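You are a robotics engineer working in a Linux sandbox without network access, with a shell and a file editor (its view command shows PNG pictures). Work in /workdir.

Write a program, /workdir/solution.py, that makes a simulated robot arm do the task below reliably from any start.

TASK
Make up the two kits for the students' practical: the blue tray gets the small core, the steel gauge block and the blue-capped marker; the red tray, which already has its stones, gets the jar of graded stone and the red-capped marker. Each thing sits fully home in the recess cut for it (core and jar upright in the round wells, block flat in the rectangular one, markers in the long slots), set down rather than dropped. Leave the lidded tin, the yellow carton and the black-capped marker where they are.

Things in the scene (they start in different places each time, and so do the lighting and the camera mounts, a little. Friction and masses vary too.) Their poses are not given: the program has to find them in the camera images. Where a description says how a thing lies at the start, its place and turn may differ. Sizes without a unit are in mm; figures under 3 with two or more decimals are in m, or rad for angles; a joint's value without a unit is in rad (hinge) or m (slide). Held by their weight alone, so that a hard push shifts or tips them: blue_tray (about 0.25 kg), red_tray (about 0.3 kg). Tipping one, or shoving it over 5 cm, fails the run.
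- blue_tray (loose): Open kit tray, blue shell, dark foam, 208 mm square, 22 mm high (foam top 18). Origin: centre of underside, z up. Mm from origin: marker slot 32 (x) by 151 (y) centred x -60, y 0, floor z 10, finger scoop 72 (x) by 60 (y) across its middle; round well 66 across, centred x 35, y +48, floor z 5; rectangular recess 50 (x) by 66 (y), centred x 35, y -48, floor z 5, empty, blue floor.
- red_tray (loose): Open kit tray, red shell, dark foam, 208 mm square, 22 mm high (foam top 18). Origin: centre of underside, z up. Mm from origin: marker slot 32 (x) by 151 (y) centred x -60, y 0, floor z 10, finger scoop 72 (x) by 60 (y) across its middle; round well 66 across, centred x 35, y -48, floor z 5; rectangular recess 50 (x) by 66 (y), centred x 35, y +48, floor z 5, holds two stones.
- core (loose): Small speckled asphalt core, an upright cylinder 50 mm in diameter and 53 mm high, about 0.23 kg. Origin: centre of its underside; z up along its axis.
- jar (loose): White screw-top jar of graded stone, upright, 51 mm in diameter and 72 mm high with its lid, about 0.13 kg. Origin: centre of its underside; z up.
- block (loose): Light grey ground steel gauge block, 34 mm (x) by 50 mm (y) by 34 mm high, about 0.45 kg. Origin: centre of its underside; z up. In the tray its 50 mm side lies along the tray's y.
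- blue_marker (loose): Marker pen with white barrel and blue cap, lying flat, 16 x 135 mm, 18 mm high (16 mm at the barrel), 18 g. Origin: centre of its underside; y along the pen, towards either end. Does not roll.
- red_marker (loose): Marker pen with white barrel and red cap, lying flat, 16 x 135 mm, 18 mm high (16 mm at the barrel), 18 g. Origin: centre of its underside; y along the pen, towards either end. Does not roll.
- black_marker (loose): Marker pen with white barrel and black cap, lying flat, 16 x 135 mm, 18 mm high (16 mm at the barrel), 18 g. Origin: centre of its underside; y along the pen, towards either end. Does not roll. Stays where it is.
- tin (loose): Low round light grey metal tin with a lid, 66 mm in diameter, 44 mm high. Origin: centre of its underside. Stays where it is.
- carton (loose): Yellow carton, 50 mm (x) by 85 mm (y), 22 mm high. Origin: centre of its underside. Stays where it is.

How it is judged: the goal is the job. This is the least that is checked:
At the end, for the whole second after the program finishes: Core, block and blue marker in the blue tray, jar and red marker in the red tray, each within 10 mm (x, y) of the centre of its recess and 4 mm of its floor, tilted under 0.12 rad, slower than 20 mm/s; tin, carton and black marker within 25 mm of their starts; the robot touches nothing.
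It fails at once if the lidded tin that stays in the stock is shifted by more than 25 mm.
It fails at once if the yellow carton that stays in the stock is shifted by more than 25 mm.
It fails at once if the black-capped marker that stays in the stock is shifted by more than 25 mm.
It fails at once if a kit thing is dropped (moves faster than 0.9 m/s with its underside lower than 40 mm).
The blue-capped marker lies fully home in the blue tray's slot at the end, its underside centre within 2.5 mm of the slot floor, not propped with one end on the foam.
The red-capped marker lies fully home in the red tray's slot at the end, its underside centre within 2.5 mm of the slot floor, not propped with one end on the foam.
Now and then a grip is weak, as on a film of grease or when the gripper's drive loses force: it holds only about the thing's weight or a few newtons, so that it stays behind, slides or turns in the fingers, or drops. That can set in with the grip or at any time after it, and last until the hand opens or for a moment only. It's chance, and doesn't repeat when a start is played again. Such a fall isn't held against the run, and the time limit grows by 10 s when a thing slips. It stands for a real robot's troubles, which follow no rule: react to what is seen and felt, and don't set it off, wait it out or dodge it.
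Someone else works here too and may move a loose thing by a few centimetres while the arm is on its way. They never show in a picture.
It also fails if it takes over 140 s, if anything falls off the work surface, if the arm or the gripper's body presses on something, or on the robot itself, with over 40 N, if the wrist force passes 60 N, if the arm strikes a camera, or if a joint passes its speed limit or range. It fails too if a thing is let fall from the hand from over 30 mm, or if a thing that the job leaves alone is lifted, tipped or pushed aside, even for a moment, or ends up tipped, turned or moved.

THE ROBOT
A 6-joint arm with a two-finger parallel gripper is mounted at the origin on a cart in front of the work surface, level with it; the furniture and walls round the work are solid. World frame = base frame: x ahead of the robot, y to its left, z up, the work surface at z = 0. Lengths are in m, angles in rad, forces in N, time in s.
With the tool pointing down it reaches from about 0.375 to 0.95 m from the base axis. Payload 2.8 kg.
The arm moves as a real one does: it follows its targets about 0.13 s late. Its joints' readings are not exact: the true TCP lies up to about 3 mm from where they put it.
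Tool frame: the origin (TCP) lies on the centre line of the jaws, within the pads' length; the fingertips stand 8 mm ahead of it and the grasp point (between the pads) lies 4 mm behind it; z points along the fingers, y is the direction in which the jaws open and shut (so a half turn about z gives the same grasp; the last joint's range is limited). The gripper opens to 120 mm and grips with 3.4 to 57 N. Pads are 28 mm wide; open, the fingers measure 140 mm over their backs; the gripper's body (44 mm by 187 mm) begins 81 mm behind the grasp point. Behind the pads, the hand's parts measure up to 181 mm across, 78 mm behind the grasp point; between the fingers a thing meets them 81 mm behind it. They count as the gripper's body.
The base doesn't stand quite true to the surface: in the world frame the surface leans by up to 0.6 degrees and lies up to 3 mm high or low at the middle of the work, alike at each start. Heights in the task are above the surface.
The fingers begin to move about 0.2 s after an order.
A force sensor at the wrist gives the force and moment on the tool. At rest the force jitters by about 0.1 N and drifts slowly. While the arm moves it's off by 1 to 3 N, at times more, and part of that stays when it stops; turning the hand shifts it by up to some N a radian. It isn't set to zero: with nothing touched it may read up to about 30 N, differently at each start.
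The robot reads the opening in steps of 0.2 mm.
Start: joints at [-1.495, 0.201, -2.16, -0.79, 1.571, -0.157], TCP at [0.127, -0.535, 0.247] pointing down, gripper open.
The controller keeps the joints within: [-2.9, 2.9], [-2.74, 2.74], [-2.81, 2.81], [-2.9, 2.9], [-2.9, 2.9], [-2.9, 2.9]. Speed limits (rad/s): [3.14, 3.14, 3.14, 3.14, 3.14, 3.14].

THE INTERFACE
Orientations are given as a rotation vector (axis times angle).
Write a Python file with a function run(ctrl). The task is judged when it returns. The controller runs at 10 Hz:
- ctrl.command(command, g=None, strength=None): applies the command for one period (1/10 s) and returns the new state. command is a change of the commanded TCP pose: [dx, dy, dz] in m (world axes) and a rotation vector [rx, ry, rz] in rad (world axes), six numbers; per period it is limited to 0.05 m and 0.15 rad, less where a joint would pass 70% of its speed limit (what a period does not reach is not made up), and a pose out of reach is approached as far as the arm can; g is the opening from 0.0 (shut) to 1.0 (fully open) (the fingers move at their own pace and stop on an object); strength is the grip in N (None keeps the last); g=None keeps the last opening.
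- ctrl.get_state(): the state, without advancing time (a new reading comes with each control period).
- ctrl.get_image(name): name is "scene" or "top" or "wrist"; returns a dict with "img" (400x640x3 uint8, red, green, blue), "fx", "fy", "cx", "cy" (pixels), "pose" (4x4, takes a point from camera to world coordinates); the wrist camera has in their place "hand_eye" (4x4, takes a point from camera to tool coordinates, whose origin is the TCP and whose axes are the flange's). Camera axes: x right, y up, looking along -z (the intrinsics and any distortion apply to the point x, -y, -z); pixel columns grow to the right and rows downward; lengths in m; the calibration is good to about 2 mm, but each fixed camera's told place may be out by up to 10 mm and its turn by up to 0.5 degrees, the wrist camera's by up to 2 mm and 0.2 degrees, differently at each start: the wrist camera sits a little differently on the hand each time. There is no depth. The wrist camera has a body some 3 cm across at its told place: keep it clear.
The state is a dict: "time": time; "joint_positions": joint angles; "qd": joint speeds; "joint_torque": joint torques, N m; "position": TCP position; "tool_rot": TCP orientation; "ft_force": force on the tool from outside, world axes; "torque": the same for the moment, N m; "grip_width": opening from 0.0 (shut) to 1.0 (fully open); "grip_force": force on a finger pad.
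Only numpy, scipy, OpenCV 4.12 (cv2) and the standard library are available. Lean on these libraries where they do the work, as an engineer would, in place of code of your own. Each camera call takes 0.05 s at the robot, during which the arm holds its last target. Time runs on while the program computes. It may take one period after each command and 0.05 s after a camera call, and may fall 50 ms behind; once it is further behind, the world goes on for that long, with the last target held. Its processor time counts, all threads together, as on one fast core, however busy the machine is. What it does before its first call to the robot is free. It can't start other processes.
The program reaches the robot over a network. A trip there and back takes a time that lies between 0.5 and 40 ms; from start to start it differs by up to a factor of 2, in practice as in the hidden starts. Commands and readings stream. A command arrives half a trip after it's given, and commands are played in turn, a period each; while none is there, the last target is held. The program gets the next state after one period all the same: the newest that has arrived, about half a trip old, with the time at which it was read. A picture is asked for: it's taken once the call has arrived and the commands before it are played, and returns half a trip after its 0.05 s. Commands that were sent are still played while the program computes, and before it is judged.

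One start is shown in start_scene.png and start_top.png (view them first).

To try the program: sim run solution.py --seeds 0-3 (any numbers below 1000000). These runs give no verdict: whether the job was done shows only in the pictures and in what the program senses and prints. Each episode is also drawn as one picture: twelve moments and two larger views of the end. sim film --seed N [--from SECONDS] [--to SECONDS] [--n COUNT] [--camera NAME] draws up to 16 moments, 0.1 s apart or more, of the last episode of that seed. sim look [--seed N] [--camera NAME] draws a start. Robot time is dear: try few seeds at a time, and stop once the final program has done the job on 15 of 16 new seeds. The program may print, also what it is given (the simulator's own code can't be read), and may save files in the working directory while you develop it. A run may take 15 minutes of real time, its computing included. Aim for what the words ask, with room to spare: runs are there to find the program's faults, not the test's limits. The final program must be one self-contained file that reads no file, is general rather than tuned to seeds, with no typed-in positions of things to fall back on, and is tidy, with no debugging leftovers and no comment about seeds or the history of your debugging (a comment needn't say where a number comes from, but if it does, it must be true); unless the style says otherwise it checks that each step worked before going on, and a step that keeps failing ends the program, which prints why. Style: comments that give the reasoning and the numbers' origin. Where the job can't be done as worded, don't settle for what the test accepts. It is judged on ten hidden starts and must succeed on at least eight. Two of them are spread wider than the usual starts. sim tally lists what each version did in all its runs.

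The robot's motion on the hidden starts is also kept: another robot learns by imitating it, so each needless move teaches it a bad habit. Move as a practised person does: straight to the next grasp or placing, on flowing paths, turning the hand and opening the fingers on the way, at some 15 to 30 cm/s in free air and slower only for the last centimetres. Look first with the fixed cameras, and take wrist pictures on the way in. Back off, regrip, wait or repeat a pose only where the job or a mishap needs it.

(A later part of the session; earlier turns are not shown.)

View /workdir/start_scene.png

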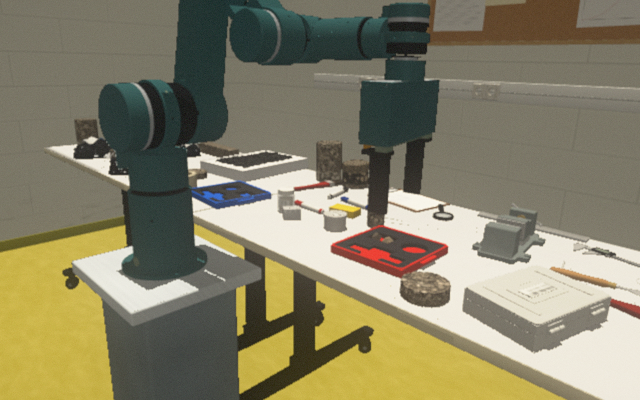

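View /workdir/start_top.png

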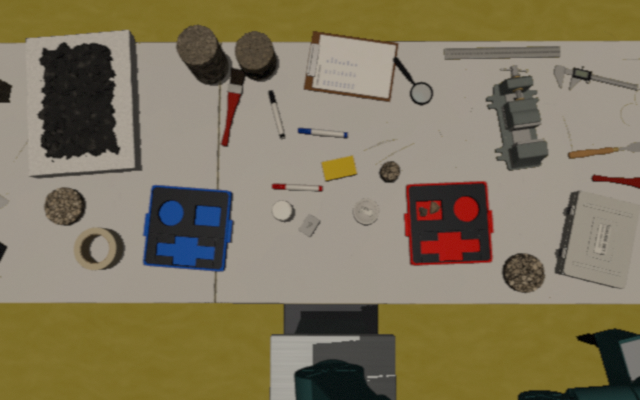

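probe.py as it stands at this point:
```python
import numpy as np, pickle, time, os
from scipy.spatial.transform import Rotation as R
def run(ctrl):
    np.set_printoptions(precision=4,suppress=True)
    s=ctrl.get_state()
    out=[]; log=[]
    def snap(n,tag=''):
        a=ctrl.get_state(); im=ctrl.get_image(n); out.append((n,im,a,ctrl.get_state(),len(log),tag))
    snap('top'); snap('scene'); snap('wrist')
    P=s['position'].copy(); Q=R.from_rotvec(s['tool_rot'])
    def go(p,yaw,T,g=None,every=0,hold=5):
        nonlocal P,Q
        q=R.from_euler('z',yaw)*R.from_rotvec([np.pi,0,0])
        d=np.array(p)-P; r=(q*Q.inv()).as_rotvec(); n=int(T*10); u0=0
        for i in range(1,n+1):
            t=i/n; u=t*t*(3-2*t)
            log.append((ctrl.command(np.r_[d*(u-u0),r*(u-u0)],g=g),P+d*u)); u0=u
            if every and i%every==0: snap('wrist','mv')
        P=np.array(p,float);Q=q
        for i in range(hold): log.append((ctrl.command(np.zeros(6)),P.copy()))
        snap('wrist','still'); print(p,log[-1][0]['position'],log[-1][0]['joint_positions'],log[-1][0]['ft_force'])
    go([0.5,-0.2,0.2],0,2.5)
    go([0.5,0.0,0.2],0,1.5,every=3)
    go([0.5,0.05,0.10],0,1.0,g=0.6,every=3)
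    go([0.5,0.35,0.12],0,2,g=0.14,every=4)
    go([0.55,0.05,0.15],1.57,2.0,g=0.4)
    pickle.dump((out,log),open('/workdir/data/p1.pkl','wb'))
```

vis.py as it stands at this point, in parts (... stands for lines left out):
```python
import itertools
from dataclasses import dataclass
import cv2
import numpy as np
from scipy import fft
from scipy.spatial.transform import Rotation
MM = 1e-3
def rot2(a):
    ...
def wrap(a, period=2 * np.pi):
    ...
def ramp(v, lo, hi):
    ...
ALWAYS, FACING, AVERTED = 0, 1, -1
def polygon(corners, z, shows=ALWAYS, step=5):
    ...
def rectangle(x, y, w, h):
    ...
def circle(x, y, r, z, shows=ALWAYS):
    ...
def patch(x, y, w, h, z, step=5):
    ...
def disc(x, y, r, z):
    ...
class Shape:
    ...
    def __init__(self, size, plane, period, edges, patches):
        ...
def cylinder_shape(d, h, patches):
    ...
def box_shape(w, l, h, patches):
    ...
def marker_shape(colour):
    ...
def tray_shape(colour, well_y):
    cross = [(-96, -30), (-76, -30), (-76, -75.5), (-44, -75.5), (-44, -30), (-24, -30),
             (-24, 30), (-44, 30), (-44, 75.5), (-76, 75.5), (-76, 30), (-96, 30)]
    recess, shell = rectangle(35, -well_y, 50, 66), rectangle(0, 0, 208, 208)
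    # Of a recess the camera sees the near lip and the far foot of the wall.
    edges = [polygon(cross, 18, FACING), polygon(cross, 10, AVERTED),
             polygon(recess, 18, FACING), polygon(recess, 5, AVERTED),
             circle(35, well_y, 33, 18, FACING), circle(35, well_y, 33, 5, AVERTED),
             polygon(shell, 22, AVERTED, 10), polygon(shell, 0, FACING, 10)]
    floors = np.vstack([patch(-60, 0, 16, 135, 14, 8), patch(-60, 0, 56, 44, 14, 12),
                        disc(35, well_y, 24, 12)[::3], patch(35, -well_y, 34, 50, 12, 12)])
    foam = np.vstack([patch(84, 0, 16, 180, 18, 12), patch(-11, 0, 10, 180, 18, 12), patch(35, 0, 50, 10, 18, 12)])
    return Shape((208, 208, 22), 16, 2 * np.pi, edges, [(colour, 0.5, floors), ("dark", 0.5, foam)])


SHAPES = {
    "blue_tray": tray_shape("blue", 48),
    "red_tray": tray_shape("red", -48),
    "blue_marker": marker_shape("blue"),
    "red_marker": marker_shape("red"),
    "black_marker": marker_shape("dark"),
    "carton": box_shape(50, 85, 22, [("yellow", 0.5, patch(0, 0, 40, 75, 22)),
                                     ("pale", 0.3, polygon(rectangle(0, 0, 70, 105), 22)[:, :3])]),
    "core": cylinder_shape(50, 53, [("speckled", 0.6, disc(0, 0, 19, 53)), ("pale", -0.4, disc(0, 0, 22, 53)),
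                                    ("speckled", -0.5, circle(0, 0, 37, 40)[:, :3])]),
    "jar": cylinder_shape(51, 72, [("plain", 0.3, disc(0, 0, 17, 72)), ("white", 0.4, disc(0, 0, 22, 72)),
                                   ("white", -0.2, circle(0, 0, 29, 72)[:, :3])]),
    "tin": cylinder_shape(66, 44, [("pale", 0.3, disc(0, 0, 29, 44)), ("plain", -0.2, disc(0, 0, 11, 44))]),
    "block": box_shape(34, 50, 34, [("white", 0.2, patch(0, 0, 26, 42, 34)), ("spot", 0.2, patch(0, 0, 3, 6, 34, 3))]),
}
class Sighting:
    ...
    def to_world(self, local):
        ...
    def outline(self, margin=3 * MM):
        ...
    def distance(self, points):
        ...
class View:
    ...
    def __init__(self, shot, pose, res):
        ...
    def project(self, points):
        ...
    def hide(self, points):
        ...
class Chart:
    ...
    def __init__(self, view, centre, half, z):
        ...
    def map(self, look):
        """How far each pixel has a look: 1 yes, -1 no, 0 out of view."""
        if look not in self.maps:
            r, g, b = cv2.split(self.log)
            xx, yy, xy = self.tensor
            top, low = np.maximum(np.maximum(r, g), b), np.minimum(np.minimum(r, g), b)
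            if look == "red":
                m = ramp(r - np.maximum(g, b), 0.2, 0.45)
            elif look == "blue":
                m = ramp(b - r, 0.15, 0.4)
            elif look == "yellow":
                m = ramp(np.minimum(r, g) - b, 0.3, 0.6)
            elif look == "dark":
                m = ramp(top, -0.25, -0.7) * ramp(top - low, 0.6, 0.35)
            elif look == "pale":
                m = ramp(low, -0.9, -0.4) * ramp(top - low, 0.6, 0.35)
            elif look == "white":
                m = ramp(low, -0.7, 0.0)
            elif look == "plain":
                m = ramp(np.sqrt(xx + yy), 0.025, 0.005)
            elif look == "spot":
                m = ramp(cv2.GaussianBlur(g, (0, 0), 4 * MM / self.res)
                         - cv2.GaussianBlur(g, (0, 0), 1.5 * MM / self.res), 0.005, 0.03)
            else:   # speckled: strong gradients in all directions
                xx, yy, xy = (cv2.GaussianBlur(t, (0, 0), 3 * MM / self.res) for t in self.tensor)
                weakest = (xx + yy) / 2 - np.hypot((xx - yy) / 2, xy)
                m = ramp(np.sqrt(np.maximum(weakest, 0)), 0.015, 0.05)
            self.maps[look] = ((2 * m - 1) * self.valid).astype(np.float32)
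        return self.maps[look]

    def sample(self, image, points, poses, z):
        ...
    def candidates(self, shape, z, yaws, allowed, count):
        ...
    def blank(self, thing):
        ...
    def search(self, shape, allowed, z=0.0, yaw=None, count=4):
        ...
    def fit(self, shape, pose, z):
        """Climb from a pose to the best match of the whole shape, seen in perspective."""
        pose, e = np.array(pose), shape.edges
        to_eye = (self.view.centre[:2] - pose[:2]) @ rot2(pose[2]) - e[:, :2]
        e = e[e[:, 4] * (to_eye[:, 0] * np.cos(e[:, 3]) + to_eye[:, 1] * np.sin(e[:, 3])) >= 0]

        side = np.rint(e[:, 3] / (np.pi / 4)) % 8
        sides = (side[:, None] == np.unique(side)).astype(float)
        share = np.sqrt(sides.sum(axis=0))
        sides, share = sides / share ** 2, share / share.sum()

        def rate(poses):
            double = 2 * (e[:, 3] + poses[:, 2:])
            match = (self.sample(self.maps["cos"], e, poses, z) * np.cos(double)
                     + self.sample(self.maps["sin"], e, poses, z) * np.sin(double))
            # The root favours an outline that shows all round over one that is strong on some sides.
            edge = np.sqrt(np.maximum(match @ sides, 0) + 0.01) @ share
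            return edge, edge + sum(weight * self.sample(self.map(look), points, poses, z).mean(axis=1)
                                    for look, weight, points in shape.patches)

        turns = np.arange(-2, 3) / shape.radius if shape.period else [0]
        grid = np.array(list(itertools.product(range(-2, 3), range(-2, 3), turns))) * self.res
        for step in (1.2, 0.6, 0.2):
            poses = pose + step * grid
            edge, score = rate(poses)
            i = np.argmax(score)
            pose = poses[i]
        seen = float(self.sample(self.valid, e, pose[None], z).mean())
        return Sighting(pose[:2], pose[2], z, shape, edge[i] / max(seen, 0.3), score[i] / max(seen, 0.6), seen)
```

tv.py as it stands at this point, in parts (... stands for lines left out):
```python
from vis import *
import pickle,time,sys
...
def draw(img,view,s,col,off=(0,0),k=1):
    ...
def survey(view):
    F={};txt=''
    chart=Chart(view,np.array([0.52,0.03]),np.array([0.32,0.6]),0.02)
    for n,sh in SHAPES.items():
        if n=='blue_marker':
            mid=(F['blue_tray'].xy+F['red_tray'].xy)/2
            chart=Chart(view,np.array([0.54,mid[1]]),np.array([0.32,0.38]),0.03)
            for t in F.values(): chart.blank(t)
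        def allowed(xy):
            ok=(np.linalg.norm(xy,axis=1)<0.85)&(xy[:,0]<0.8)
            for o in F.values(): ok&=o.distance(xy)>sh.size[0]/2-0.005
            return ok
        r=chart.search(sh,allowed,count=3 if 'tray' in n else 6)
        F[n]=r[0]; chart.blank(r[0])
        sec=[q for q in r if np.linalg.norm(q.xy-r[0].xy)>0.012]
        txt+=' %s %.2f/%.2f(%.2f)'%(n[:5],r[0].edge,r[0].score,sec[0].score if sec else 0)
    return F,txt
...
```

```bash
cd /workdir; python3 - <<'E'
s=open('vis.py').read()
s=s.replace("edge[i] / max(seen, 0.3), score[i] / max(seen, 0.6), seen)","edge[i], score[i], seen)")
s=s.replace('''("white", -0.2, circle(0, 0, 29, 72)[:, :3])]''','''("dark", -0.3, circle(0, 0, 28, 72)[:, :3])]''')
s=s.replace("ramp(top, -0.25, -0.7)","ramp(top, -0.15, -0.65)")
open('vis.py','w').write(s)
s=open('tv.py').read()
s=s.replace("        F[n]=r[0];","""        if 'tray' not in n:
            for q in r: q.score-=1.5*max(0,np.linalg.norm(q.xy-mid-[0.05,0])-0.2)
            r.sort(key=lambda q:-q.score)
        F[n]=r[0];""")
open('tv.py','w').write(s)
E
python3 tv.py | cut -c1-8,48- | head -48
cat vis.py > probe.py; sed -n '/^def survey/,/return F,txt/p' tv.py >> probe.py; cat >> probe.py <<'E'
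import pickle,time
R=Rotation
def run(ctrl):
    np.set_printoptions(precision=4,suppress=True)
    s=ctrl.get_state(); print('start',s['position'],s['joint_positions'])
    top=ctrl.get_image('top'); sc=ctrl.get_image('scene')
    for i in range(6): s=ctrl.command(np.zeros(6),g=0.0); print(s['position'],end='')
    F,txt=survey(View(top,top['pose'],0.002))
    P=s['position'].copy(); Q=R.from_rotvec(s['tool_rot']); out=[]
    def go(p,yaw,T):
        nonlocal P,Q
        q=R.from_euler('z',yaw)*R.from_rotvec([np.pi,0,0])
        d=np.array(p)-P; r=(q*Q.inv()).as_rotvec(); n=int(T*10); u0=0
        for i in range(1,n+1):
            t=i/n; u=t*t*(3-2*t); ctrl.command(np.r_[d*(u-u0),r*(u-u0)]); u0=u
        P=np.array(p,float);Q=q
    G=np.array([(x,y) for x in np.arange(0.38,0.7,0.01) for y in np.arange(-0.3,0.3,0.01)])
    G=G[np.min([f.distance(G) for f in F.values()],0)>0.04]
    for k,w in enumerate([(0.55,-0.3),(0.68,-0.05),(0.6,0.3),(0.36,0.05)]):
        p=G[np.argmin(np.linalg.norm(G-w,axis=1))]
        go([*p,0.12],0,2.8 if k==0 else 1.6); go([*p,0.018],0,0.8)
        for i in range(4): s=ctrl.command(np.zeros(6))
        f0=s['ft_force'][2]; print('\nat',P,s['position']-P,R.from_rotvec(s['tool_rot']).as_matrix()[:,2]); L=[]
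        for i in range(40):
            s=ctrl.command([0,0,-0.0006,0,0,0]); P[2]-=0.0006; L.append((P[2]*1e3,s['position'][2]*1e3,s['ft_force'][2]-f0))
            if L[-1][2]>4: break
        for i in range(3): s=ctrl.command(np.zeros(6)); L.append((P[2]*1e3,s['position'][2]*1e3,s['ft_force'][2]-f0))
        print(np.round(L[-9:],1).tolist())
        go([*p,0.12],0,0.8)
    pickle.dump((top,sc),open('/workdir/data/cal_%d.pkl'%int(time.time()*1000),'wb'))
E
sim run probe.py --seeds 2-3
cat > t3.py <<'E'
from tv import *
from scipy.spatial.transform import Slerp
ST=[s for s,c in log]+[o[3] for o in out]; ST.sort(key=lambda s:s['time'])
T=np.array([s['time'] for s in ST]);P=np.array([s['position'] for s in ST]);S=Slerp(T,Rotation.from_rotvec([s['tool_rot'] for s in ST]))
F,_=survey(View(top,top['pose'],0.002))
for n in ('red_tray','blue_tray','block','core','jar','blue_marker'):
  print(n,F[n].xy)
  for o in out[3:]:
    r=[]
    for dt in (0,0.05):
        t=o[3]['time']-dt; M=np.eye(4);M[:3,:3]=S(t).as_matrix();M[:3,3]=[np.interp(t,T,p) for p in P.T]
        v=View(o[1],M@o[1]['hand_eye'],0.001); sh=SHAPES[n]
        c=Chart(v,F[n].xy,np.ones(2)*(sh.radius+0.04),sh.plane)
        q=c.search(sh,lambda xy:np.linalg.norm(xy-F[n].xy,axis=1)<0.03,yaw=F[n].yaw)
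        if q and q[0].seen>0.6: r.append('%s %.3f e%.2f s%.2f v%.2f'%((q[0].xy*1e3).round(1),q[0].yaw,q[0].edge,q[0].score,q[0].seen))
    if r: print('  ',o[5],o[3]['position'].round(3),r)
E
python3 t3.py
```

View /workdir/m0.png

View /workdir/m1.png

```text
1 0.37  .72) blue_ 0.61/1.99(1.11) red_m 0.61/1.96(1.21) black 0.62/1.99(1.34) carto 0.86/1.66(0.74) core 0.82/1.68(0.66) jar 0.69/1.54(1.19) tin 0.75/1.15(0.81) block 0.76/1.05(0.62)
2 0.33  .67) blue_ 0.53/1.76(1.15) red_m 0.52/1.82(1.18) black 0.64/1.87(1.49) carto 0.80/1.60(0.76) core 0.81/1.70(0.91) jar 0.77/1.63(1.24) tin 0.77/1.21(1.03) block 0.73/1.04(0.56)
3 0.36  .73) blue_ 0.59/1.88(1.22) red_m 0.53/1.86(1.20) black 0.55/1.93(1.28) carto 0.76/1.56(0.75) core 0.84/1.67(0.80) jar 0.74/1.63(1.35) tin 0.63/1.09(0.73) block 0.81/1.07(0.67)
4 0.47  .71) blue_ 0.57/1.89(1.39) red_m 0.65/2.02(1.25) black 0.62/1.86(1.15) carto 0.81/1.61(0.74) core 0.87/1.89(0.95) jar 0.71/1.60(1.32) tin 0.60/1.01(0.74) block 0.73/0.94(0.60)
5 0.43  .67) blue_ 0.57/1.68(1.22) red_m 0.55/1.85(1.32) black 0.51/1.76(1.18) carto 0.78/1.57(0.76) core 0.84/1.85(1.01) jar 0.81/1.76(1.37) tin 0.72/1.10(0.79) block 0.74/0.98(0.59)
6 0.52  .70) blue_ 0.59/1.73(1.34) red_m 0.58/1.88(1.44) black 0.54/1.80(1.26) carto 0.85/1.65(0.80) core 0.85/1.24(0.48) jar 0.64/1.56(1.40) tin 0.70/0.91(0.74) block 0.67/0.93(0.62)
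7 0.55  .75) blue_ 0.66/2.03(1.29) red_m 0.62/2.00(1.55) black 0.63/2.02(1.29) carto 0.85/1.65(0.77) core 0.85/1.82(0.63) jar 0.71/1.57(1.23) tin 0.60/0.95(0.80) block 0.71/1.02(0.65)
8 0.62  .72) blue_ 0.55/1.81(1.26) red_m 0.60/1.95(1.32) black 0.54/1.82(1.22) carto 0.81/1.61(0.80) core 0.90/1.87(1.00) jar 0.77/1.68(1.25) tin 0.63/1.04(0.78) block 0.64/0.93(0.66)
9 0.57  .69) blue_ 0.51/1.78(1.23) red_m 0.61/1.89(1.26) black 0.50/1.79(1.26) carto 0.79/1.59(0.73) core 0.84/1.80(1.06) jar 0.54/1.36(1.30) tin 0.73/1.04(0.77) block 0.73/1.03(0.63)
10 0.55 0.65) blue_ 0.60/1.84(1.35) red_m 0.55/1.76(1.23) black 0.56/1.84(1.24) carto 0.85/1.64(0.79) core 0.90/1.27(0.68) jar 0.70/1.58(1.28) tin 0.72/1.09(0.76) block 0.69/0.99(0.62)
11 0.60 0.73) blue_ 0.52/1.87(1.25) red_m 0.49/1.85(1.34) black 0.54/1.92(1.49) carto 0.79/1.53(0.70) core 0.85/1.73(0.94) jar 0.66/1.55(1.38) tin 0.84/1.29(0.93) block 0.77/1.03(0.75)
12 0.57 0.71) blue_ 0.54/1.72(1.18) red_m 0.51/1.79(1.32) black 0.52/1.81(1.26) carto 0.75/1.52(0.81) core 0.88/1.81(0.90) jar 0.73/1.57(1.18) tin 0.70/1.07(0.70) block 0.64/0.92(0.62)
13 0.58 0.69) blue_ 0.63/1.98(1.24) red_m 0.62/1.97(1.25) black 0.61/1.97(1.24) carto 0.90/1.70(1.12) core 0.90/1.29(0.49) jar 0.74/1.64(1.19) tin 0.64/1.04(0.80) block 0.75/1.08(0.67)
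14 0.57 0.72) blue_ 0.54/1.83(1.24) red_m 0.61/1.97(1.34) black 0.65/2.01(1.16) carto 0.84/1.57(0.91) core 0.78/1.60(0.82) jar 0.75/1.61(1.20) tin 0.67/1.08(0.80) block 0.74/1.02(0.63)
15 0.57 0.69) blue_ 0.66/1.88(1.29) red_m 0.70/2.06(1.31) black 0.62/1.91(1.28) carto 0.91/1.71(0.81) core 0.80/1.27(0.60) jar 0.72/1.64(1.46) tin 0.73/1.09(0.75) block 0.72/0.99(0.66)
16 0.57 0.79) blue_ 0.58/1.78(1.24) red_m 0.58/1.92(1.33) black 0.52/1.84(1.31) carto 0.84/1.59(0.70) core 0.80/1.78(1.01) jar 0.70/1.51(1.28) tin 0.72/1.12(0.74) block 0.75/1.05(0.69)
17 0.53 0.79) blue_ 0.61/1.95(1.19) red_m 0.69/2.03(1.30) black 0.63/2.01(1.48) carto 0.91/1.71(0.79) core 0.73/1.22(0.54) jar 0.68/1.55(1.10) tin 0.70/1.13(0.78) block 0.73/1.01(0.65)
18 0.55 0.62) blue_ 0.57/1.78(1.19) red_m 0.56/1.82(1.25) black 0.53/1.83(1.13) carto 0.79/1.59(0.80) core 0.87/1.75(0.88) jar 0.67/1.53(1.12) tin 0.69/1.05(0.75) block 0.68/0.97(0.60)
19 0.59 0.68) blue_ 0.56/1.78(1.54) red_m 0.53/1.76(1.47) black 0.52/1.75(1.27) carto 0.83/1.61(0.76) core 0.91/1.38(0.64) jar 0.63/1.53(1.13) tin 0.66/1.06(0.72) block 0.75/1.06(0.58)
20 0.60 0.66) blue_ 0.65/2.03(1.31) red_m 0.60/1.98(1.08) black 0.59/1.95(1.34) carto 0.79/1.49(0.73) core 0.79/1.52(0.81) jar 0.64/1.57(1.30) tin 0.66/1.03(0.76) block 0.60/0.90(0.59)
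21 0.57 0.73) blue_ 0.58/1.72(1.19) red_m 0.58/1.84(1.31) black 0.63/1.93(1.35) carto 0.82/1.62(0.79) core 0.83/1.41(0.64) jar 0.73/1.62(1.22) tin 0.67/1.03(0.73) block 0.60/0.87(0.69)
22 0.57 0.72) blue_ 0.60/1.80(1.23) red_m 0.50/1.81(1.29) black 0.56/1.82(1.20) carto 0.79/1.59(0.76) core 0.83/1.84(0.90) jar 0.71/1.59(1.37) tin 0.67/1.03(0.80) block 0.73/1.01(0.59)
23 0.58 0.67) blue_ 0.51/1.75(1.26) red_m 0.46/1.73(1.28) black 0.55/1.87(1.44) carto 0.73/1.46(0.73) core 0.84/1.64(0.80) jar 0.45/1.43(1.41) tin 0.58/1.01(0.97) block 0.64/0.94(0.62)
24 0.57 0.71) blue_ 0.64/1.96(1.22) red_m 0.65/2.03(1.55) black 0.60/1.95(1.46) carto 0.90/1.70(0.79) core 0.87/1.44(0.89) jar 0.64/1.45(1.44) tin 0.63/0.95(0.75) block 0.70/0.81(0.45)
25 0.54 0.66) blue_ 0.60/1.77(1.28) red_m 0.57/1.81(1.31) black 0.56/1.89(1.39) carto 0.85/1.65(1.18) core 0.80/1.04(0.54) jar 0.65/1.52(1.41) tin 0.69/1.08(0.82) block 0.67/0.97(0.71)
26 0.60 0.72) blue_ 0.53/1.75(1.26) red_m 0.54/1.81(1.26) black 0.55/1.84(1.40) carto 0.88/1.62(0.72) core 0.87/1.43(0.66) jar 0.74/1.60(1.31) tin 0.71/1.12(0.81) block 0.77/1.06(0.67)
27 0.53 0.68) blue_ 0.56/1.73(1.25) red_m 0.58/1.85(1.23) black 0.57/1.86(1.28) carto 0.76/1.56(0.74) core 0.85/1.76(0.61) jar 0.55/1.43(1.20) tin 0.70/1.08(0.77) block 0.71/1.00(0.65)
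28 0.42 0.75) blue_ 0.68/2.00(1.16) red_m 0.68/2.05(1.14) black 0.58/1.97(1.33) carto 0.89/1.65(0.75) core 0.85/1.80(1.04) jar 0.73/1.53(1.29) tin 0.63/1.02(0.81) block 0.65/0.92(0.65)
29 0.56 0.66) blue_ 0.59/1.89(1.20) red_m 0.59/1.91(1.39) black 0.53/1.78(1.30) carto 0.78/1.58(1.03) core 0.87/1.78(0.84) jar 0.80/1.73(1.17) tin 0.74/1.17(0.71) block 0.72/1.01(0.59)
30 0.57 0.65) blue_ 0.61/1.84(1.22) red_m 0.56/1.79(1.56) black 0.63/1.94(1.45) carto 0.85/1.65(0.77) core 0.83/1.65(0.76) jar 0.67/1.54(1.15) tin 0.62/1.07(0.94) block 0.68/0.95(0.71)
31 0.45 0.81) blue_ 0.61/1.85(1.27) red_m 0.63/1.97(1.45) black 0.63/1.85(1.40) carto 0.87/1.64(0.79) core 0.81/1.72(1.08) jar 0.70/1.53(1.33) tin 0.70/1.06(0.77) block 0.71/0.99(0.60)
32 0.43 0.71) blue_ 0.59/1.89(1.24) red_m 0.55/1.91(1.45) black 0.60/1.85(1.23) carto 0.83/1.63(0.77) core 0.84/1.78(0.91) jar 0.69/1.62(1.11) tin 0.30/0.72(0.62) block 0.47/0.49(0.43)
33 0.40 0.67) blue_ 0.59/1.82(1.25) red_m 0.55/1.86(1.27) black 0.60/1.89(1.55) carto 0.83/1.56(0.77) core 0.80/1.73(1.07) jar 0.75/1.71(1.36) tin 0.67/1.02(0.97) block 0.68/0.98(0.73)
34 0.57 0.73) blue_ 0.62/1.83(1.23) red_m 0.64/1.99(1.25) black 0.60/1.93(1.24) carto 0.90/1.70(0.80) core 0.90/1.10(0.38) jar 0.69/1.57(1.42) tin 0.73/1.10(0.78) block 0.55/0.83(0.62)
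35 0.53 0.67) blue_ 0.65/1.86(1.09) red_m 0.61/1.91(1.29) black 0.60/1.89(1.18) carto 0.91/1.69(0.78) core 0.84/1.12(0.68) jar 0.70/1.55(1.34) tin 0.80/1.18(0.78) block 0.75/1.00(0.66)
36 0.56 0.74) blue_ 0.59/1.75(1.25) red_m 0.64/1.90(1.28) black 0.54/1.77(1.34) carto 0.89/1.69(0.89) core 0.84/1.41(0.80) jar 0.73/1.67(1.23) tin 0.71/1.05(0.81) block 0.71/0.99(0.63)
37 0.47 0.68) blue_ 0.60/1.88(1.24) red_m 0.58/1.92(1.53) black 0.60/1.91(1.62) carto 0.82/1.61(0.77) core 0.84/1.81(1.00) jar 0.73/1.63(1.35) tin 0.76/0.96(0.76) block 0.74/1.04(0.65)
38 0.50 0.73) blue_ 0.63/1.88(1.24) red_m 0.65/2.03(1.37) black 0.59/1.96(1.26) carto 0.89/1.66(0.87) core 0.84/1.42(0.72) jar 0.72/1.61(1.38) tin 0.70/1.07(0.75) block 0.74/1.03(0.62)
39 0.54 0.69) blue_ 0.63/1.89(1.25) red_m 0.60/1.95(1.34) black 0.55/1.89(1.30) carto 0.82/1.60(0.79) core 0.82/1.77(0.79) jar 0.72/1.65(1.24) tin 0.70/1.05(0.76) block 0.67/0.96(0.70)
40 0.56 0.69) blue_ 0.64/1.95(1.25) red_m 0.59/1.91(1.40) black 0.65/2.02(1.51) carto 0.91/1.71(0.85) core 0.82/1.35(0.86) jar 0.69/1.49(1.33) tin 0.73/1.10(0.83) block 0.72/0.98(0.60)
41 0.58 0.65) blue_ 0.64/1.51(1.16) red_m 0.63/1.96(1.39) black 0.59/1.50(1.46) carto 0.85/1.65(0.76) core 0.91/1.00(0.65) jar 0.71/1.61(1.21) tin 0.68/1.12(0.75) block 0.72/1.00(0.70)
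42 0.53 0.72) blue_ 0.62/1.79(1.22) red_m 0.61/1.94(1.19) black 0.60/1.79(1.42) carto 0.90/1.69(0.97) core 0.87/1.29(0.58) jar 0.70/1.54(1.34) tin 0.69/1.00(0.83) block 0.69/0.96(0.58)
43 0.56 0.71) blue_ 0.60/1.88(1.19) red_m 0.58/1.96(1.39) black 0.62/1.97(1.31) carto 0.78/1.58(0.80) core 0.88/1.84(0.88) jar 0.70/1.57(1.19) tin 0.70/1.01(0.77) block 0.73/1.00(0.62)
44 0.55 0.75) blue_ 0.60/1.87(1.25) red_m 0.57/1.94(1.33) black 0.60/1.96(1.38) carto 0.82/1.62(0.76) core 0.86/1.73(1.01) jar 0.69/1.61(1.38) tin 0.64/0.97(0.97) block 0.65/0.95(0.59)
45 0.53 0.70) blue_ 0.55/1.84(1.28) red_m 0.47/1.78(1.34) black 0.46/1.77(1.41) carto 0.81/1.59(0.75) core 0.81/1.70(1.07) jar 0.63/1.51(1.34) tin 0.81/1.23(0.89) block 0.70/0.97(0.68)
46 0.48 0.74) blue_ 0.60/1.80(1.21) red_m 0.58/1.89(1.25) black 0.55/1.92(1.20) carto 0.81/1.58(0.76) core 0.82/1.81(0.54) jar 0.74/1.62(1.31) tin 0.71/1.03(0.74) block 0.69/0.96(0.56)
47 0.54 0.75) blue_ 0.60/1.96(1.24) red_m 0.62/2.00(1.32) black 0.62/1.96(1.53) carto 0.86/1.66(0.78) core 0.78/1.69(0.77) jar 0.77/1.72(1.34) tin 0.65/1.05(0.79) block 0.72/1.01(0.59)
48 0.54 0.72) blue_ 0.53/1.75(1.26) red_m 0.52/1.81(1.29) black 0.48/1.78(1.31) carto 0.75/1.54(0.77) core 0.83/1.76(1.00) jar 0.68/1.54(1.30) tin 0.61/0.88(0.79) block 0.69/0.98(0.64)
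seed 2: ran (28.99 s, 0.18 s of it while the program computed)
  peaks (forces smoothed over 0.04 s; joint_speed as a share of its limit): {'wrist_N': 21.76, 'joint_speed': 0.39}; upsets: ['core was moved 19 mm at 9.5 s']
  printed:
    start [ 0.1268 -0.5335  0.2428] [-1.4954  0.2056 -2.1607 -0.7856  1.5708 -0.1574]
    [ 0.1268 -0.5336  0.2428][ 0.1268 -0.5335  0.2428][ 0.1268 -0.5335  0.2428][ 0.1268 -0.5335  0.2428][ 0.1268 -0.5335  0.2428][ 0.1268 -0.5335  0.2428]
    at [ 0.56  -0.3    0.018] [ 0.0002 -0.0019  0.004 ] [ 0.01   -0.0014 -0.9999]
    [[7.8, 12.5, -0.0], [7.2, 11.9, 0.2], [6.6, 11.2, 0.5], [6.0, 10.6, 0.1], [5.4, 10.1, 0.3], [4.8, 9.9, 8.9], [4.8, 9.9, 15.1], [4.8, 9.9, 17.0], [4.8, 9.9, 17.2]]
    
    at [ 0.69  -0.01   0.018] [ 0.0003 -0.0015  0.004 ] [ 0.0098 -0.0016 -1.    ]
    [[6.6, 11.3, 0.5], [6.0, 10.7, 0.4], [5.4, 10.1, 0.5], [4.8, 9.5, 0.8], [4.2, 8.9, 3.6], [3.6, 8.9, 7.8], [3.6, 8.8, 15.0], [3.6, 8.8, 17.6], [3.6, 8.8, 17.7]]
    
    at [0.6   0.29  0.018] [ 0.0003 -0.0015  0.004 ] [ 0.0099 -0.0016 -0.9999]
    [[4.8, 9.5, 0.1], [4.2, 8.8, -0.0], [3.6, 8.2, 0.2], [3.0, 7.6, 0.0], [2.4, 7.1, -0.1], [1.8, 6.8, 6.4], [1.8, 6.8, 12.5], [1.8, 6.8, 14.7], [1.8, 6.8, 14.9]]
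    
    at [ 0.38  -0.01   0.018] [ 0.0004 -0.0015  0.0047] [ 0.0111 -0.0019 -0.9999]
    [[5.4, 10.1, -0.1], [4.8, 9.4, -0.5], [4.2, 8.8, -0.3], [3.6, 8.3, -0.4], [3.0, 7.6, -0.5], [2.4, 7.3, 4.6], [2.4, 7.3, 9.8], [2.4, 7.3, 12.7], [2.4, 7.3, 12.9]]
seed 3: ran (26.79 s, 0.21 s of it while the program computed)
  peaks (forces smoothed over 0.04 s; joint_speed as a share of its limit): {'wrist_N': 25.3, 'joint_speed': 0.35}; upsets: ['core was moved 25 mm at 2.7 s']
  printed:
    start [ 0.1268 -0.5335  0.2428] [-1.4954  0.2056 -2.1607 -0.7856  1.5708 -0.1574]
    [ 0.1268 -0.5336  0.2429][ 0.1268 -0.5335  0.2428][ 0.1268 -0.5335  0.2428][ 0.1268 -0.5335  0.2428][ 0.1268 -0.5335  0.2428][ 0.1268 -0.5335  0.2428]
    at [ 0.65  -0.3    0.018] [ 0.0002 -0.0021  0.0042] [ 0.01   -0.002  -0.9999]
    [[8.4, 13.0, 0.4], [7.8, 12.4, 0.4], [7.2, 11.8, 0.3], [6.6, 11.2, 0.2], [6.0, 10.6, 0.4], [5.4, 10.3, 6.9], [5.4, 10.3, 10.2], [5.4, 10.3, 12.5], [5.4, 10.3, 12.1]]
    
    at [ 0.61  -0.1    0.018] [-0.     -0.0019  0.0043] [ 0.0103 -0.0018 -0.9999]
    [[6.6, 11.2, -0.4], [6.0, 10.6, -0.2], [5.4, 10.0, -0.5], [4.8, 9.4, -0.4], [4.2, 9.0, 2.3], [3.6, 9.0, 11.2], [3.6, 9.0, 18.6], [3.6, 9.0, 19.8], [3.6, 9.0, 20.4]]
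    
    at [0.65  0.29  0.018] [ 0.0003 -0.0015  0.0041] [ 0.01   -0.0016 -0.9999]
    [[17.4, 22.3, 0.2], [16.8, 22.0, 0.2], [16.2, 21.0, 3.4], [15.6, 21.0, 7.5], [15.6, 20.9, 13.0], [15.6, 20.9, 14.6], [15.6, 20.9, 14.8]]
    
    at [0.38  0.14  0.018] [ 0.0003 -0.0017  0.0047] [ 0.0112 -0.0027 -0.9999]
    [[4.2, 8.8, -0.2], [3.6, 8.2, 0.0], [3.0, 7.6, -0.2], [2.4, 7.0, -0.3], [1.8, 6.5, 2.6], [1.2, 6.5, 9.1], [1.2, 6.5, 16.3], [1.2, 6.5, 18.5], [1.2, 6.5, 18.8]]
seed 2 drawn, picture: /workdir/pics/film_4_2.png
seed 3 drawn, picture: /workdir/pics/film_4_3.png
2 run
red_tray [0.4829069  0.34067374]
   mv [0.499 0.14  0.108] ['[489.5 341.7] -0.044 e0.66 s1.42 v0.73', '[489.7 331.3] -0.045 e0.67 s1.43 v0.73']
   mv [0.501 0.228 0.119] ['[489.5 343.1] -0.050 e0.77 s1.72 v1.00', '[489.1 331.7] -0.049 e0.78 s1.72 v1.00']
   mv [0.5   0.306 0.122] ['[488.3 341.1] -0.053 e0.78 s1.56 v1.00', '[488.5 332.5] -0.054 e0.78 s1.56 v1.00']
   mv [0.5   0.346 0.123] ['[488.1 334.7] -0.049 e0.77 s1.55 v1.00', '[488.1 332.3] -0.048 e0.77 s1.55 v1.00']
   still [0.5   0.348 0.124] ['[488.1 332.5] -0.044 e0.76 s1.54 v1.00', '[488.1 332.5] -0.044 e0.77 s1.54 v1.00']
blue_tray [ 0.53625257 -0.23465003]
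   still [ 0.5   -0.202  0.204] ['[ 543.5 -245.8] 0.218 e0.86 s1.86 v0.97', '[ 543.5 -245.8] 0.218 e0.86 s1.86 v0.97']
   mv [ 0.502 -0.189  0.202] ['[ 542.3 -240. ] 0.219 e0.87 s1.87 v0.98', '[ 542.9 -244.8] 0.219 e0.87 s1.87 v0.98']
   mv [ 0.501 -0.143  0.204] ['[ 543.3 -236.8] 0.219 e0.86 s1.86 v0.97', '[ 543.1 -245.6] 0.219 e0.86 s1.86 v0.97']
   mv [ 0.501 -0.085  0.204] ['[ 543.1 -236. ] 0.219 e0.86 s1.86 v0.97', '[ 542.9 -245.8] 0.218 e0.86 s1.86 v0.97']
   mv [ 0.5   -0.032  0.204] ['[ 542.5 -238. ] 0.219 e0.76 s1.68 v0.80', '[ 542.5 -245.8] 0.218 e0.76 s1.68 v0.80']
   mv [ 0.5   -0.004  0.204] ['[ 542.3 -243.4] 0.218 e0.71 s1.49 v0.69', '[ 542.1 -246. ] 0.217 e0.72 s1.49 v0.69']
   still [ 0.5   -0.002  0.204] ['[ 542.1 -245.4] 0.219 e0.71 s1.45 v0.67', '[ 542.1 -245.4] 0.218 e0.71 s1.45 v0.67']
   mv [0.501 0.005 0.192] ['[ 541.7 -239.2] 0.221 e0.63 s1.34 v0.61', '[ 541.9 -245. ] 0.214 e0.70 s1.40 v0.63']
block [0.55008893 0.0173069 ]
   still [ 0.5   -0.202  0.204] ['[557.8   9.4] 0.422 e0.87 s1.20 v1.00', '[557.8   9.4] 0.422 e0.87 s1.20 v1.00']
   mv [ 0.502 -0.189  0.202] ['[556.4  14.4] 0.422 e0.87 s1.20 v1.00', '[557.  10.] 0.422 e0.88 s1.21 v1.00']
   mv [ 0.501 -0.143  0.204] ['[557.4  18.6] 0.422 e0.86 s1.20 v1.00', '[557.4   9.6] 0.422 e0.86 s1.20 v1.00']
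   mv [ 0.501 -0.085  0.204] ['[557.6  19.4] 0.422 e0.85 s1.19 v1.00', '[557.6   9.6] 0.422 e0.85 s1.19 v1.00']
   mv [ 0.5   -0.032  0.204] ['[556.4  17.6] 0.409 e0.80 s1.14 v1.00', '[556.4   9.8] 0.409 e0.79 s1.13 v1.00']
   mv [ 0.5   -0.004  0.204] ['[556.8  11.2] 0.415 e0.81 s1.15 v1.00', '[556.8   8.4] 0.415 e0.81 s1.15 v1.00']
   still [ 0.5   -0.002  0.204] ['[556.4   8.8] 0.382 e0.79 s1.13 v1.00', '[556.4   8.8] 0.382 e0.79 s1.13 v1.00']
   mv [0.501 0.005 0.192] ['[556.2  11.6] 0.409 e0.82 s1.16 v1.00', '[556.6   9. ] 0.415 e0.80 s1.14 v1.00']
   mv [0.501 0.026 0.151] ['[556.6  13.2] 0.402 e0.78 s1.12 v1.00', '[556.    8.8] 0.415 e0.86 s1.18 v1.00']
   mv [0.501 0.044 0.113] ['[556.4  11.8] 0.409 e0.79 s1.12 v1.00', '[556.2   8.4] 0.415 e0.85 s1.19 v1.00']
   still [0.5   0.048 0.104] ['[555.8   9. ] 0.415 e0.86 s1.19 v1.00', '[555.8   8.8] 0.409 e0.86 s1.19 v1.00']
   mv [0.497 0.071 0.103] ['[554.8  15.2] 0.415 e0.88 s1.21 v1.00', '[555.8   9.4] 0.415 e0.88 s1.21 v1.00']
   mv [0.499 0.14  0.108] ['[555.4  19. ] 0.415 e0.89 s1.22 v1.00', '[555.4   9.4] 0.409 e0.88 s1.21 v1.00']
   still [0.55  0.049 0.154] ['[555.4   5.6] 0.422 e0.85 s1.18 v1.00', '[555.4   5.6] 0.428 e0.85 s1.18 v1.00']
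core [0.4466197  0.03194739]
   still [ 0.5   -0.202  0.204] ['[456.5  20.2] 0.000 e0.56 s1.36 v1.00', '[456.5  20.2] 0.000 e0.56 s1.36 v1.00']
   mv [ 0.502 -0.189  0.202] ['[455.7  25.2] 0.000 e0.55 s1.36 v1.00', '[455.9  21. ] 0.000 e0.55 s1.37 v1.00']
   mv [ 0.501 -0.143  0.204] ['[457.9  28.2] 0.000 e0.54 s1.39 v1.00', '[456.7  21.6] 0.000 e0.55 s1.39 v1.00']
   mv [ 0.501 -0.085  0.204] ['[459.7  28.8] 0.000 e0.49 s1.57 v1.00', '[460.3  19.6] 0.000 e0.47 s1.57 v1.00']
   mv [ 0.5   -0.032  0.204] ['[458.3  27.8] 0.000 e0.64 s1.84 v1.00', '[458.3  20.2] 0.000 e0.64 s1.84 v1.00']
   mv [ 0.5   -0.004  0.204] ['[458.3  23.2] 0.000 e0.67 s1.69 v1.00', '[458.3  20.8] 0.000 e0.67 s1.70 v1.00']
   still [ 0.5   -0.002  0.204] ['[458.1  21.4] 0.000 e0.66 s1.66 v1.00', '[458.1  21.4] 0.000 e0.66 s1.66 v1.00']
   mv [0.501 0.005 0.192] ['[459.7  23.4] 0.000 e0.65 s1.67 v1.00', '[458.1  21.6] 0.000 e0.67 s1.68 v1.00']
   mv [0.501 0.026 0.151] ['[461.9  25.6] 0.000 e0.60 s1.70 v1.00', '[457.7  22.2] 0.000 e0.57 s1.69 v1.00']
   mv [0.501 0.044 0.113] ['[460.5  25.8] 0.000 e0.52 s1.53 v1.00', '[455.7  21.4] 0.000 e0.53 s1.53 v1.00']
   still [0.5   0.048 0.104] ['[455.7  20. ] 0.000 e0.51 s1.53 v1.00', '[455.7  20. ] 0.000 e0.51 s1.53 v1.00']
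   mv [0.497 0.071 0.103] ['[472.5  36.6] 0.000 e0.40 s0.89 v0.96', '[452.5  13.4] 0.000 e0.29 s0.85 v1.00']
   mv [0.499 0.14  0.108] ['[453.1  30.2] 0.000 e0.51 s1.32 v1.00', '[453.3  20.8] 0.000 e0.49 s1.33 v1.00']
   mv [0.501 0.228 0.119] ['[465.7  50.8] 0.000 e0.33 s1.26 v0.67', '[465.9  40.6] 0.000 e0.32 s1.25 v0.78']
   still [0.55  0.049 0.154] ['[456.9  20.6] 0.000 e0.57 s1.44 v1.00', '[456.9  20.8] 0.000 e0.57 s1.44 v1.00']
jar [ 0.49450342 -0.06309295]
   still [ 0.5   -0.202  0.204] ['[504.3 -69.5] 0.000 e0.72 s1.50 v1.00', '[504.3 -69.5] 0.000 e0.72 s1.50 v1.00']
   mv [ 0.502 -0.189  0.202] ['[503.5 -64.5] 0.000 e0.72 s1.40 v1.00', '[505.1 -68.5] 0.000 e0.65 s1.41 v1.00']
   mv [ 0.501 -0.143  0.204] ['[504.1 -60.5] 0.000 e0.72 s1.34 v1.00', '[504.1 -69.5] 0.000 e0.73 s1.34 v1.00']
   mv [ 0.501 -0.085  0.204] ['[512.3 -59.9] 0.000 e0.63 s1.49 v1.00', '[512.3 -69.5] 0.000 e0.63 s1.49 v1.00']
   mv [ 0.5   -0.032  0.204] ['[503.3 -62.1] 0.000 e0.74 s1.43 v1.00', '[503.3 -70.1] 0.000 e0.75 s1.43 v1.00']
   mv [ 0.5   -0.004  0.204] ['[503.1 -67.7] 0.000 e0.78 s1.64 v1.00', '[503.1 -70.1] 0.000 e0.78 s1.65 v1.00']
   still [ 0.5   -0.002  0.204] ['[503.1 -69.9] 0.000 e0.76 s1.63 v1.00', '[503.1 -69.9] 0.000 e0.76 s1.63 v1.00']
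   mv [0.501 0.005 0.192] ['[503.9 -65.5] 0.000 e0.69 s1.56 v1.00', '[502.9 -69.5] 0.000 e0.75 s1.62 v1.00']
   mv [0.501 0.026 0.151] ['[507.1 -59.7] 0.000 e0.62 s1.48 v1.00', '[503.1 -69.9] 0.000 e0.70 s1.56 v1.00']
   mv [0.501 0.044 0.113] ['[506.7 -60.5] 0.000 e0.59 s1.43 v1.00', '[502.5 -69.9] 0.000 e0.72 s1.51 v1.00']
   still [0.5   0.048 0.104] ['[502.9 -69.1] 0.000 e0.71 s1.49 v1.00', '[502.9 -69.1] 0.000 e0.71 s1.49 v1.00']
   mv [0.497 0.071 0.103] ['[502.1 -62.9] 0.000 e0.62 s1.37 v0.85', '[502.7 -68.9] 0.000 e0.63 s1.37 v0.85']
   still [0.55  0.049 0.154] ['[515.9 -74.3] 0.000 e0.24 s0.26 v1.00', '[515.7 -74.5] 0.000 e0.27 s0.29 v1.00']
blue_marker [0.45208751 0.16293838]
   mv [ 0.502 -0.189  0.202] ['[450.6 151.7] 1.133 e0.41 s1.16 v0.65', '[451.2 147.5] 1.128 e0.41 s1.15 v0.63']
   mv [ 0.501 -0.143  0.204] ['[458.  164.7] 0.937 e0.69 s2.04 v1.00', '[458.2 155.5] 0.937 e0.69 s2.04 v1.00']
   mv [ 0.501 -0.085  0.204] ['[457.6 165.5] 0.937 e0.71 s2.10 v1.00', '[457.6 155.5] 0.940 e0.72 s2.09 v1.00']
   mv [ 0.5   -0.032  0.204] ['[458.  164.1] 0.946 e0.67 s2.07 v1.00', '[458.  156.1] 0.946 e0.67 s2.07 v1.00']
   mv [ 0.5   -0.004  0.204] ['[458.2 158.7] 0.949 e0.68 s2.05 v1.00', '[458.4 156.3] 0.943 e0.69 s2.05 v1.00']
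   still [ 0.5   -0.002  0.204] ['[458.4 156.3] 0.943 e0.69 s2.04 v1.00', '[458.4 156.3] 0.943 e0.69 s2.04 v1.00']
   mv [0.501 0.005 0.192] ['[459.4 156.5] 0.946 e0.63 s1.94 v1.00', '[458.  156.5] 0.946 e0.68 s2.01 v1.00']
   mv [0.501 0.026 0.151] ['[460.6 156.9] 0.949 e0.54 s1.76 v1.00', '[458.2 156.3] 0.943 e0.67 s1.96 v1.00']
   mv [0.501 0.044 0.113] ['[460.2 156.9] 0.952 e0.58 s1.85 v1.00', '[457.4 156.7] 0.949 e0.68 s1.97 v1.00']
   still [0.5   0.048 0.104] ['[457.6 156.5] 0.946 e0.68 s1.98 v1.00', '[457.6 156.5] 0.946 e0.68 s1.98 v1.00']
   mv [0.497 0.071 0.103] ['[456.4 162.5] 0.946 e0.69 s1.98 v1.00', '[457.4 156.7] 0.949 e0.69 s1.98 v1.00']
   mv [0.499 0.14  0.108] ['[458.  166.7] 0.940 e0.69 s1.85 v1.00', '[458.2 156.9] 0.940 e0.68 s1.84 v1.00']
   mv [0.501 0.228 0.119] ['[458.2 168.5] 0.932 e0.57 s1.20 v1.00', '[457.  155.9] 0.937 e0.57 s1.20 v1.00']
   mv [0.5   0.306 0.122] ['[457.6 164.1] 0.934 e0.67 s2.02 v1.00', '[457.8 155.9] 0.932 e0.68 s2.02 v1.00']
   mv [0.5   0.346 0.123] ['[458.2 157.1] 0.940 e0.66 s1.73 v0.89', '[458.  155.1] 0.940 e0.67 s1.73 v0.90']
   still [0.5   0.348 0.124] ['[459.  154.5] 0.940 e0.64 s1.64 v0.81', '[459.  154.5] 0.940 e0.64 s1.64 v0.81']
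   still [0.55  0.049 0.154] ['[458.6 152.5] 0.946 e0.70 s2.02 v0.95', '[458.6 152.5] 0.946 e0.70 s2.02 v0.95']
```

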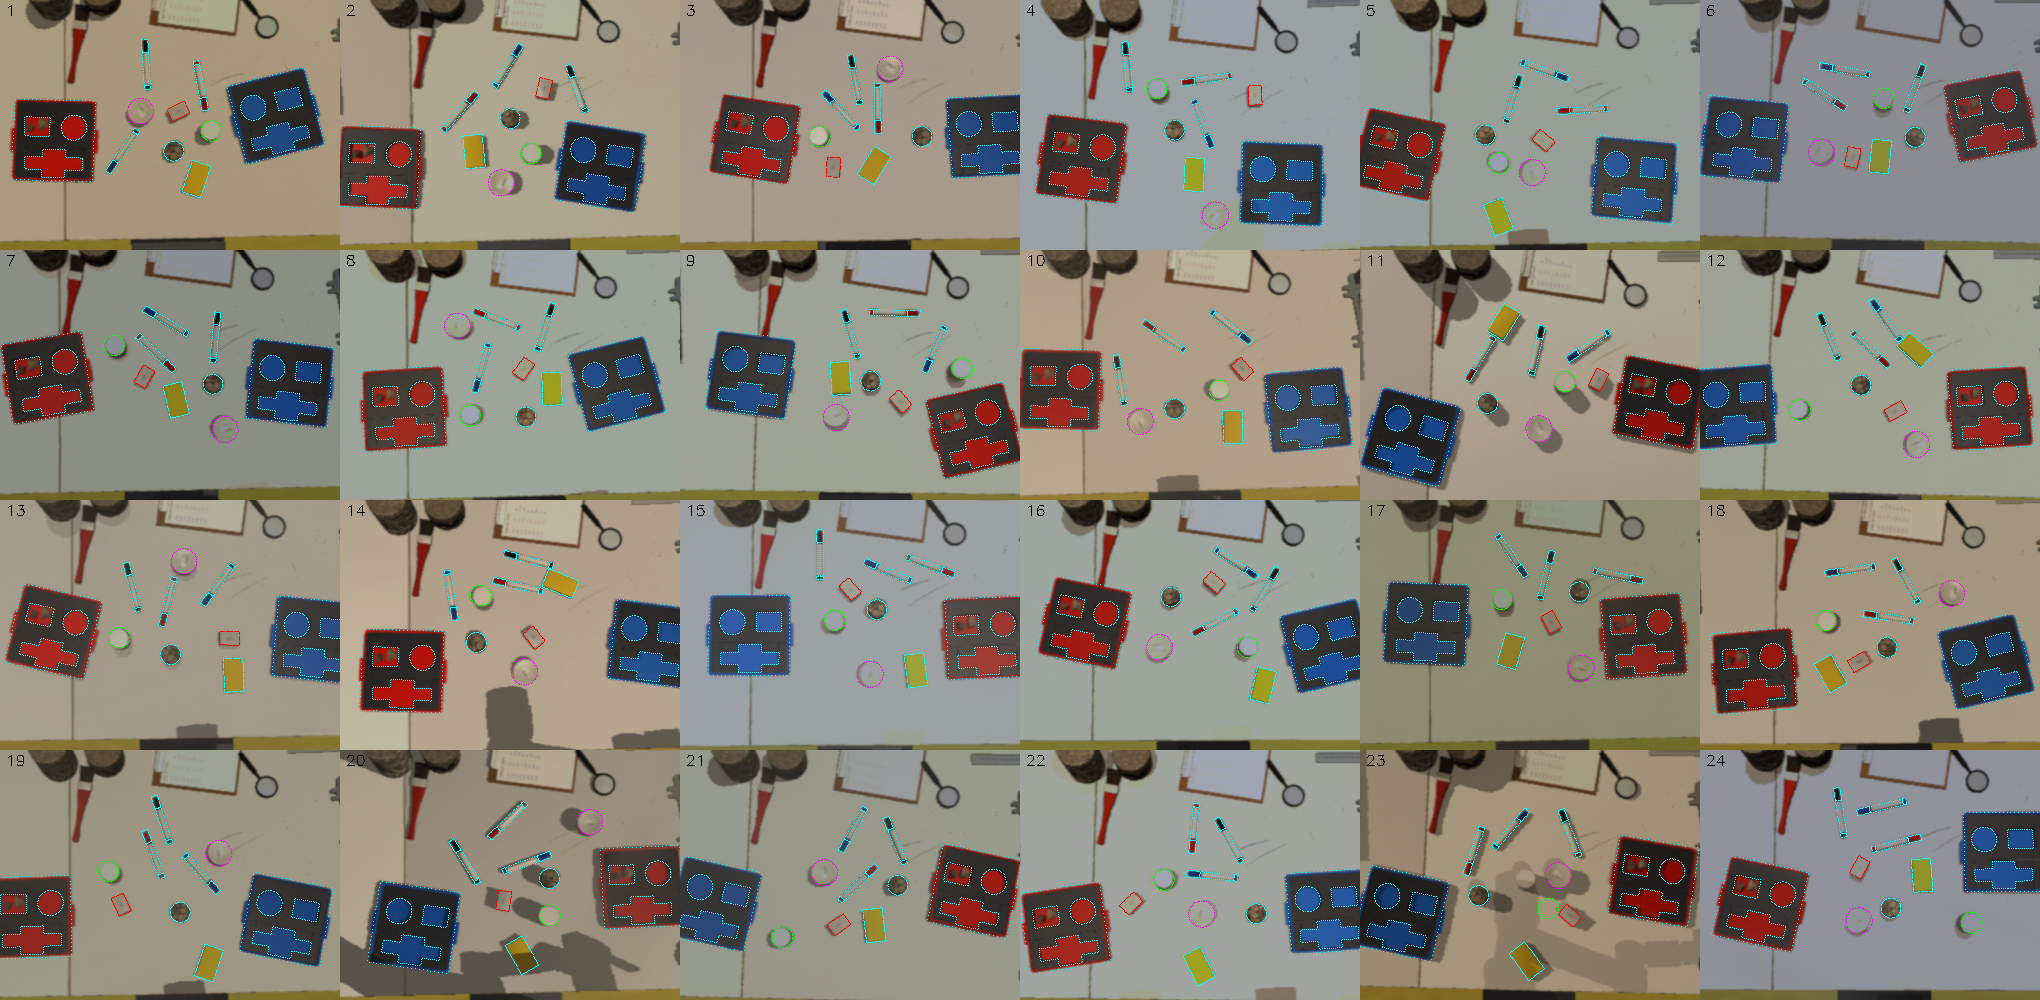

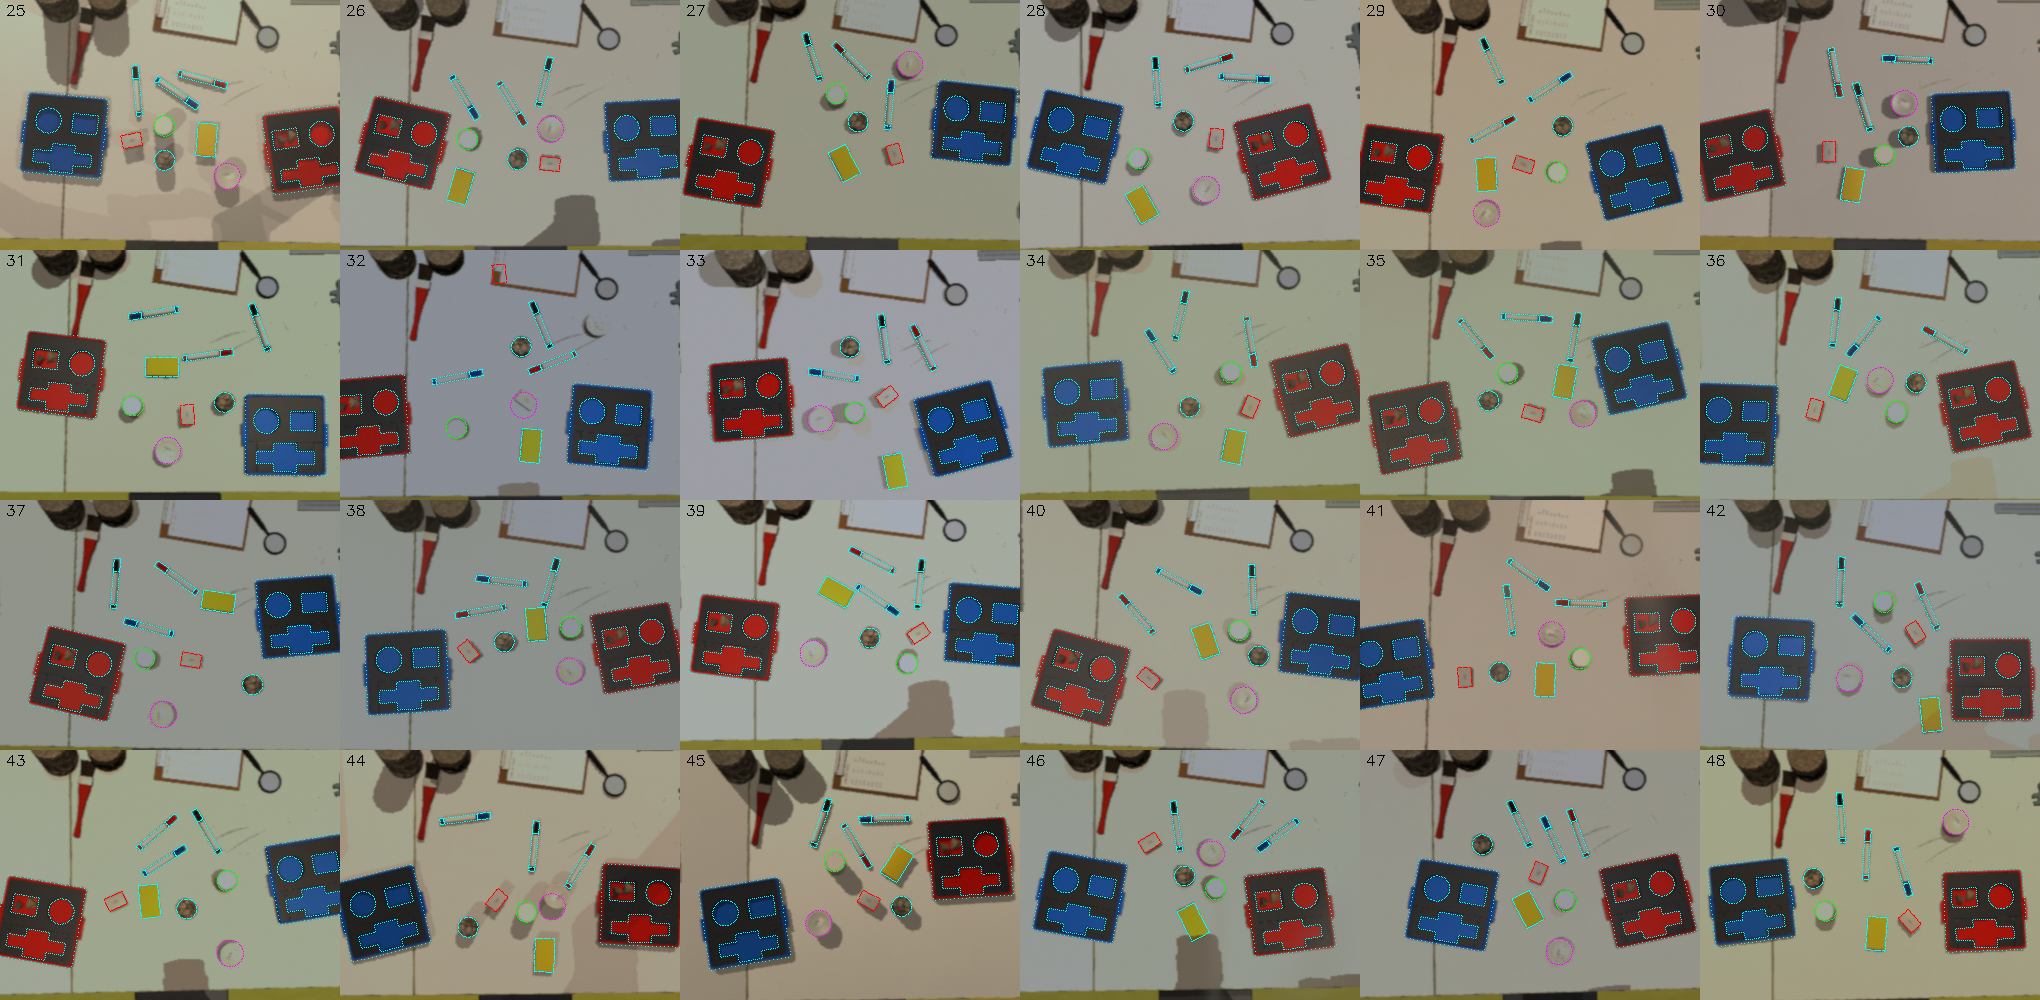

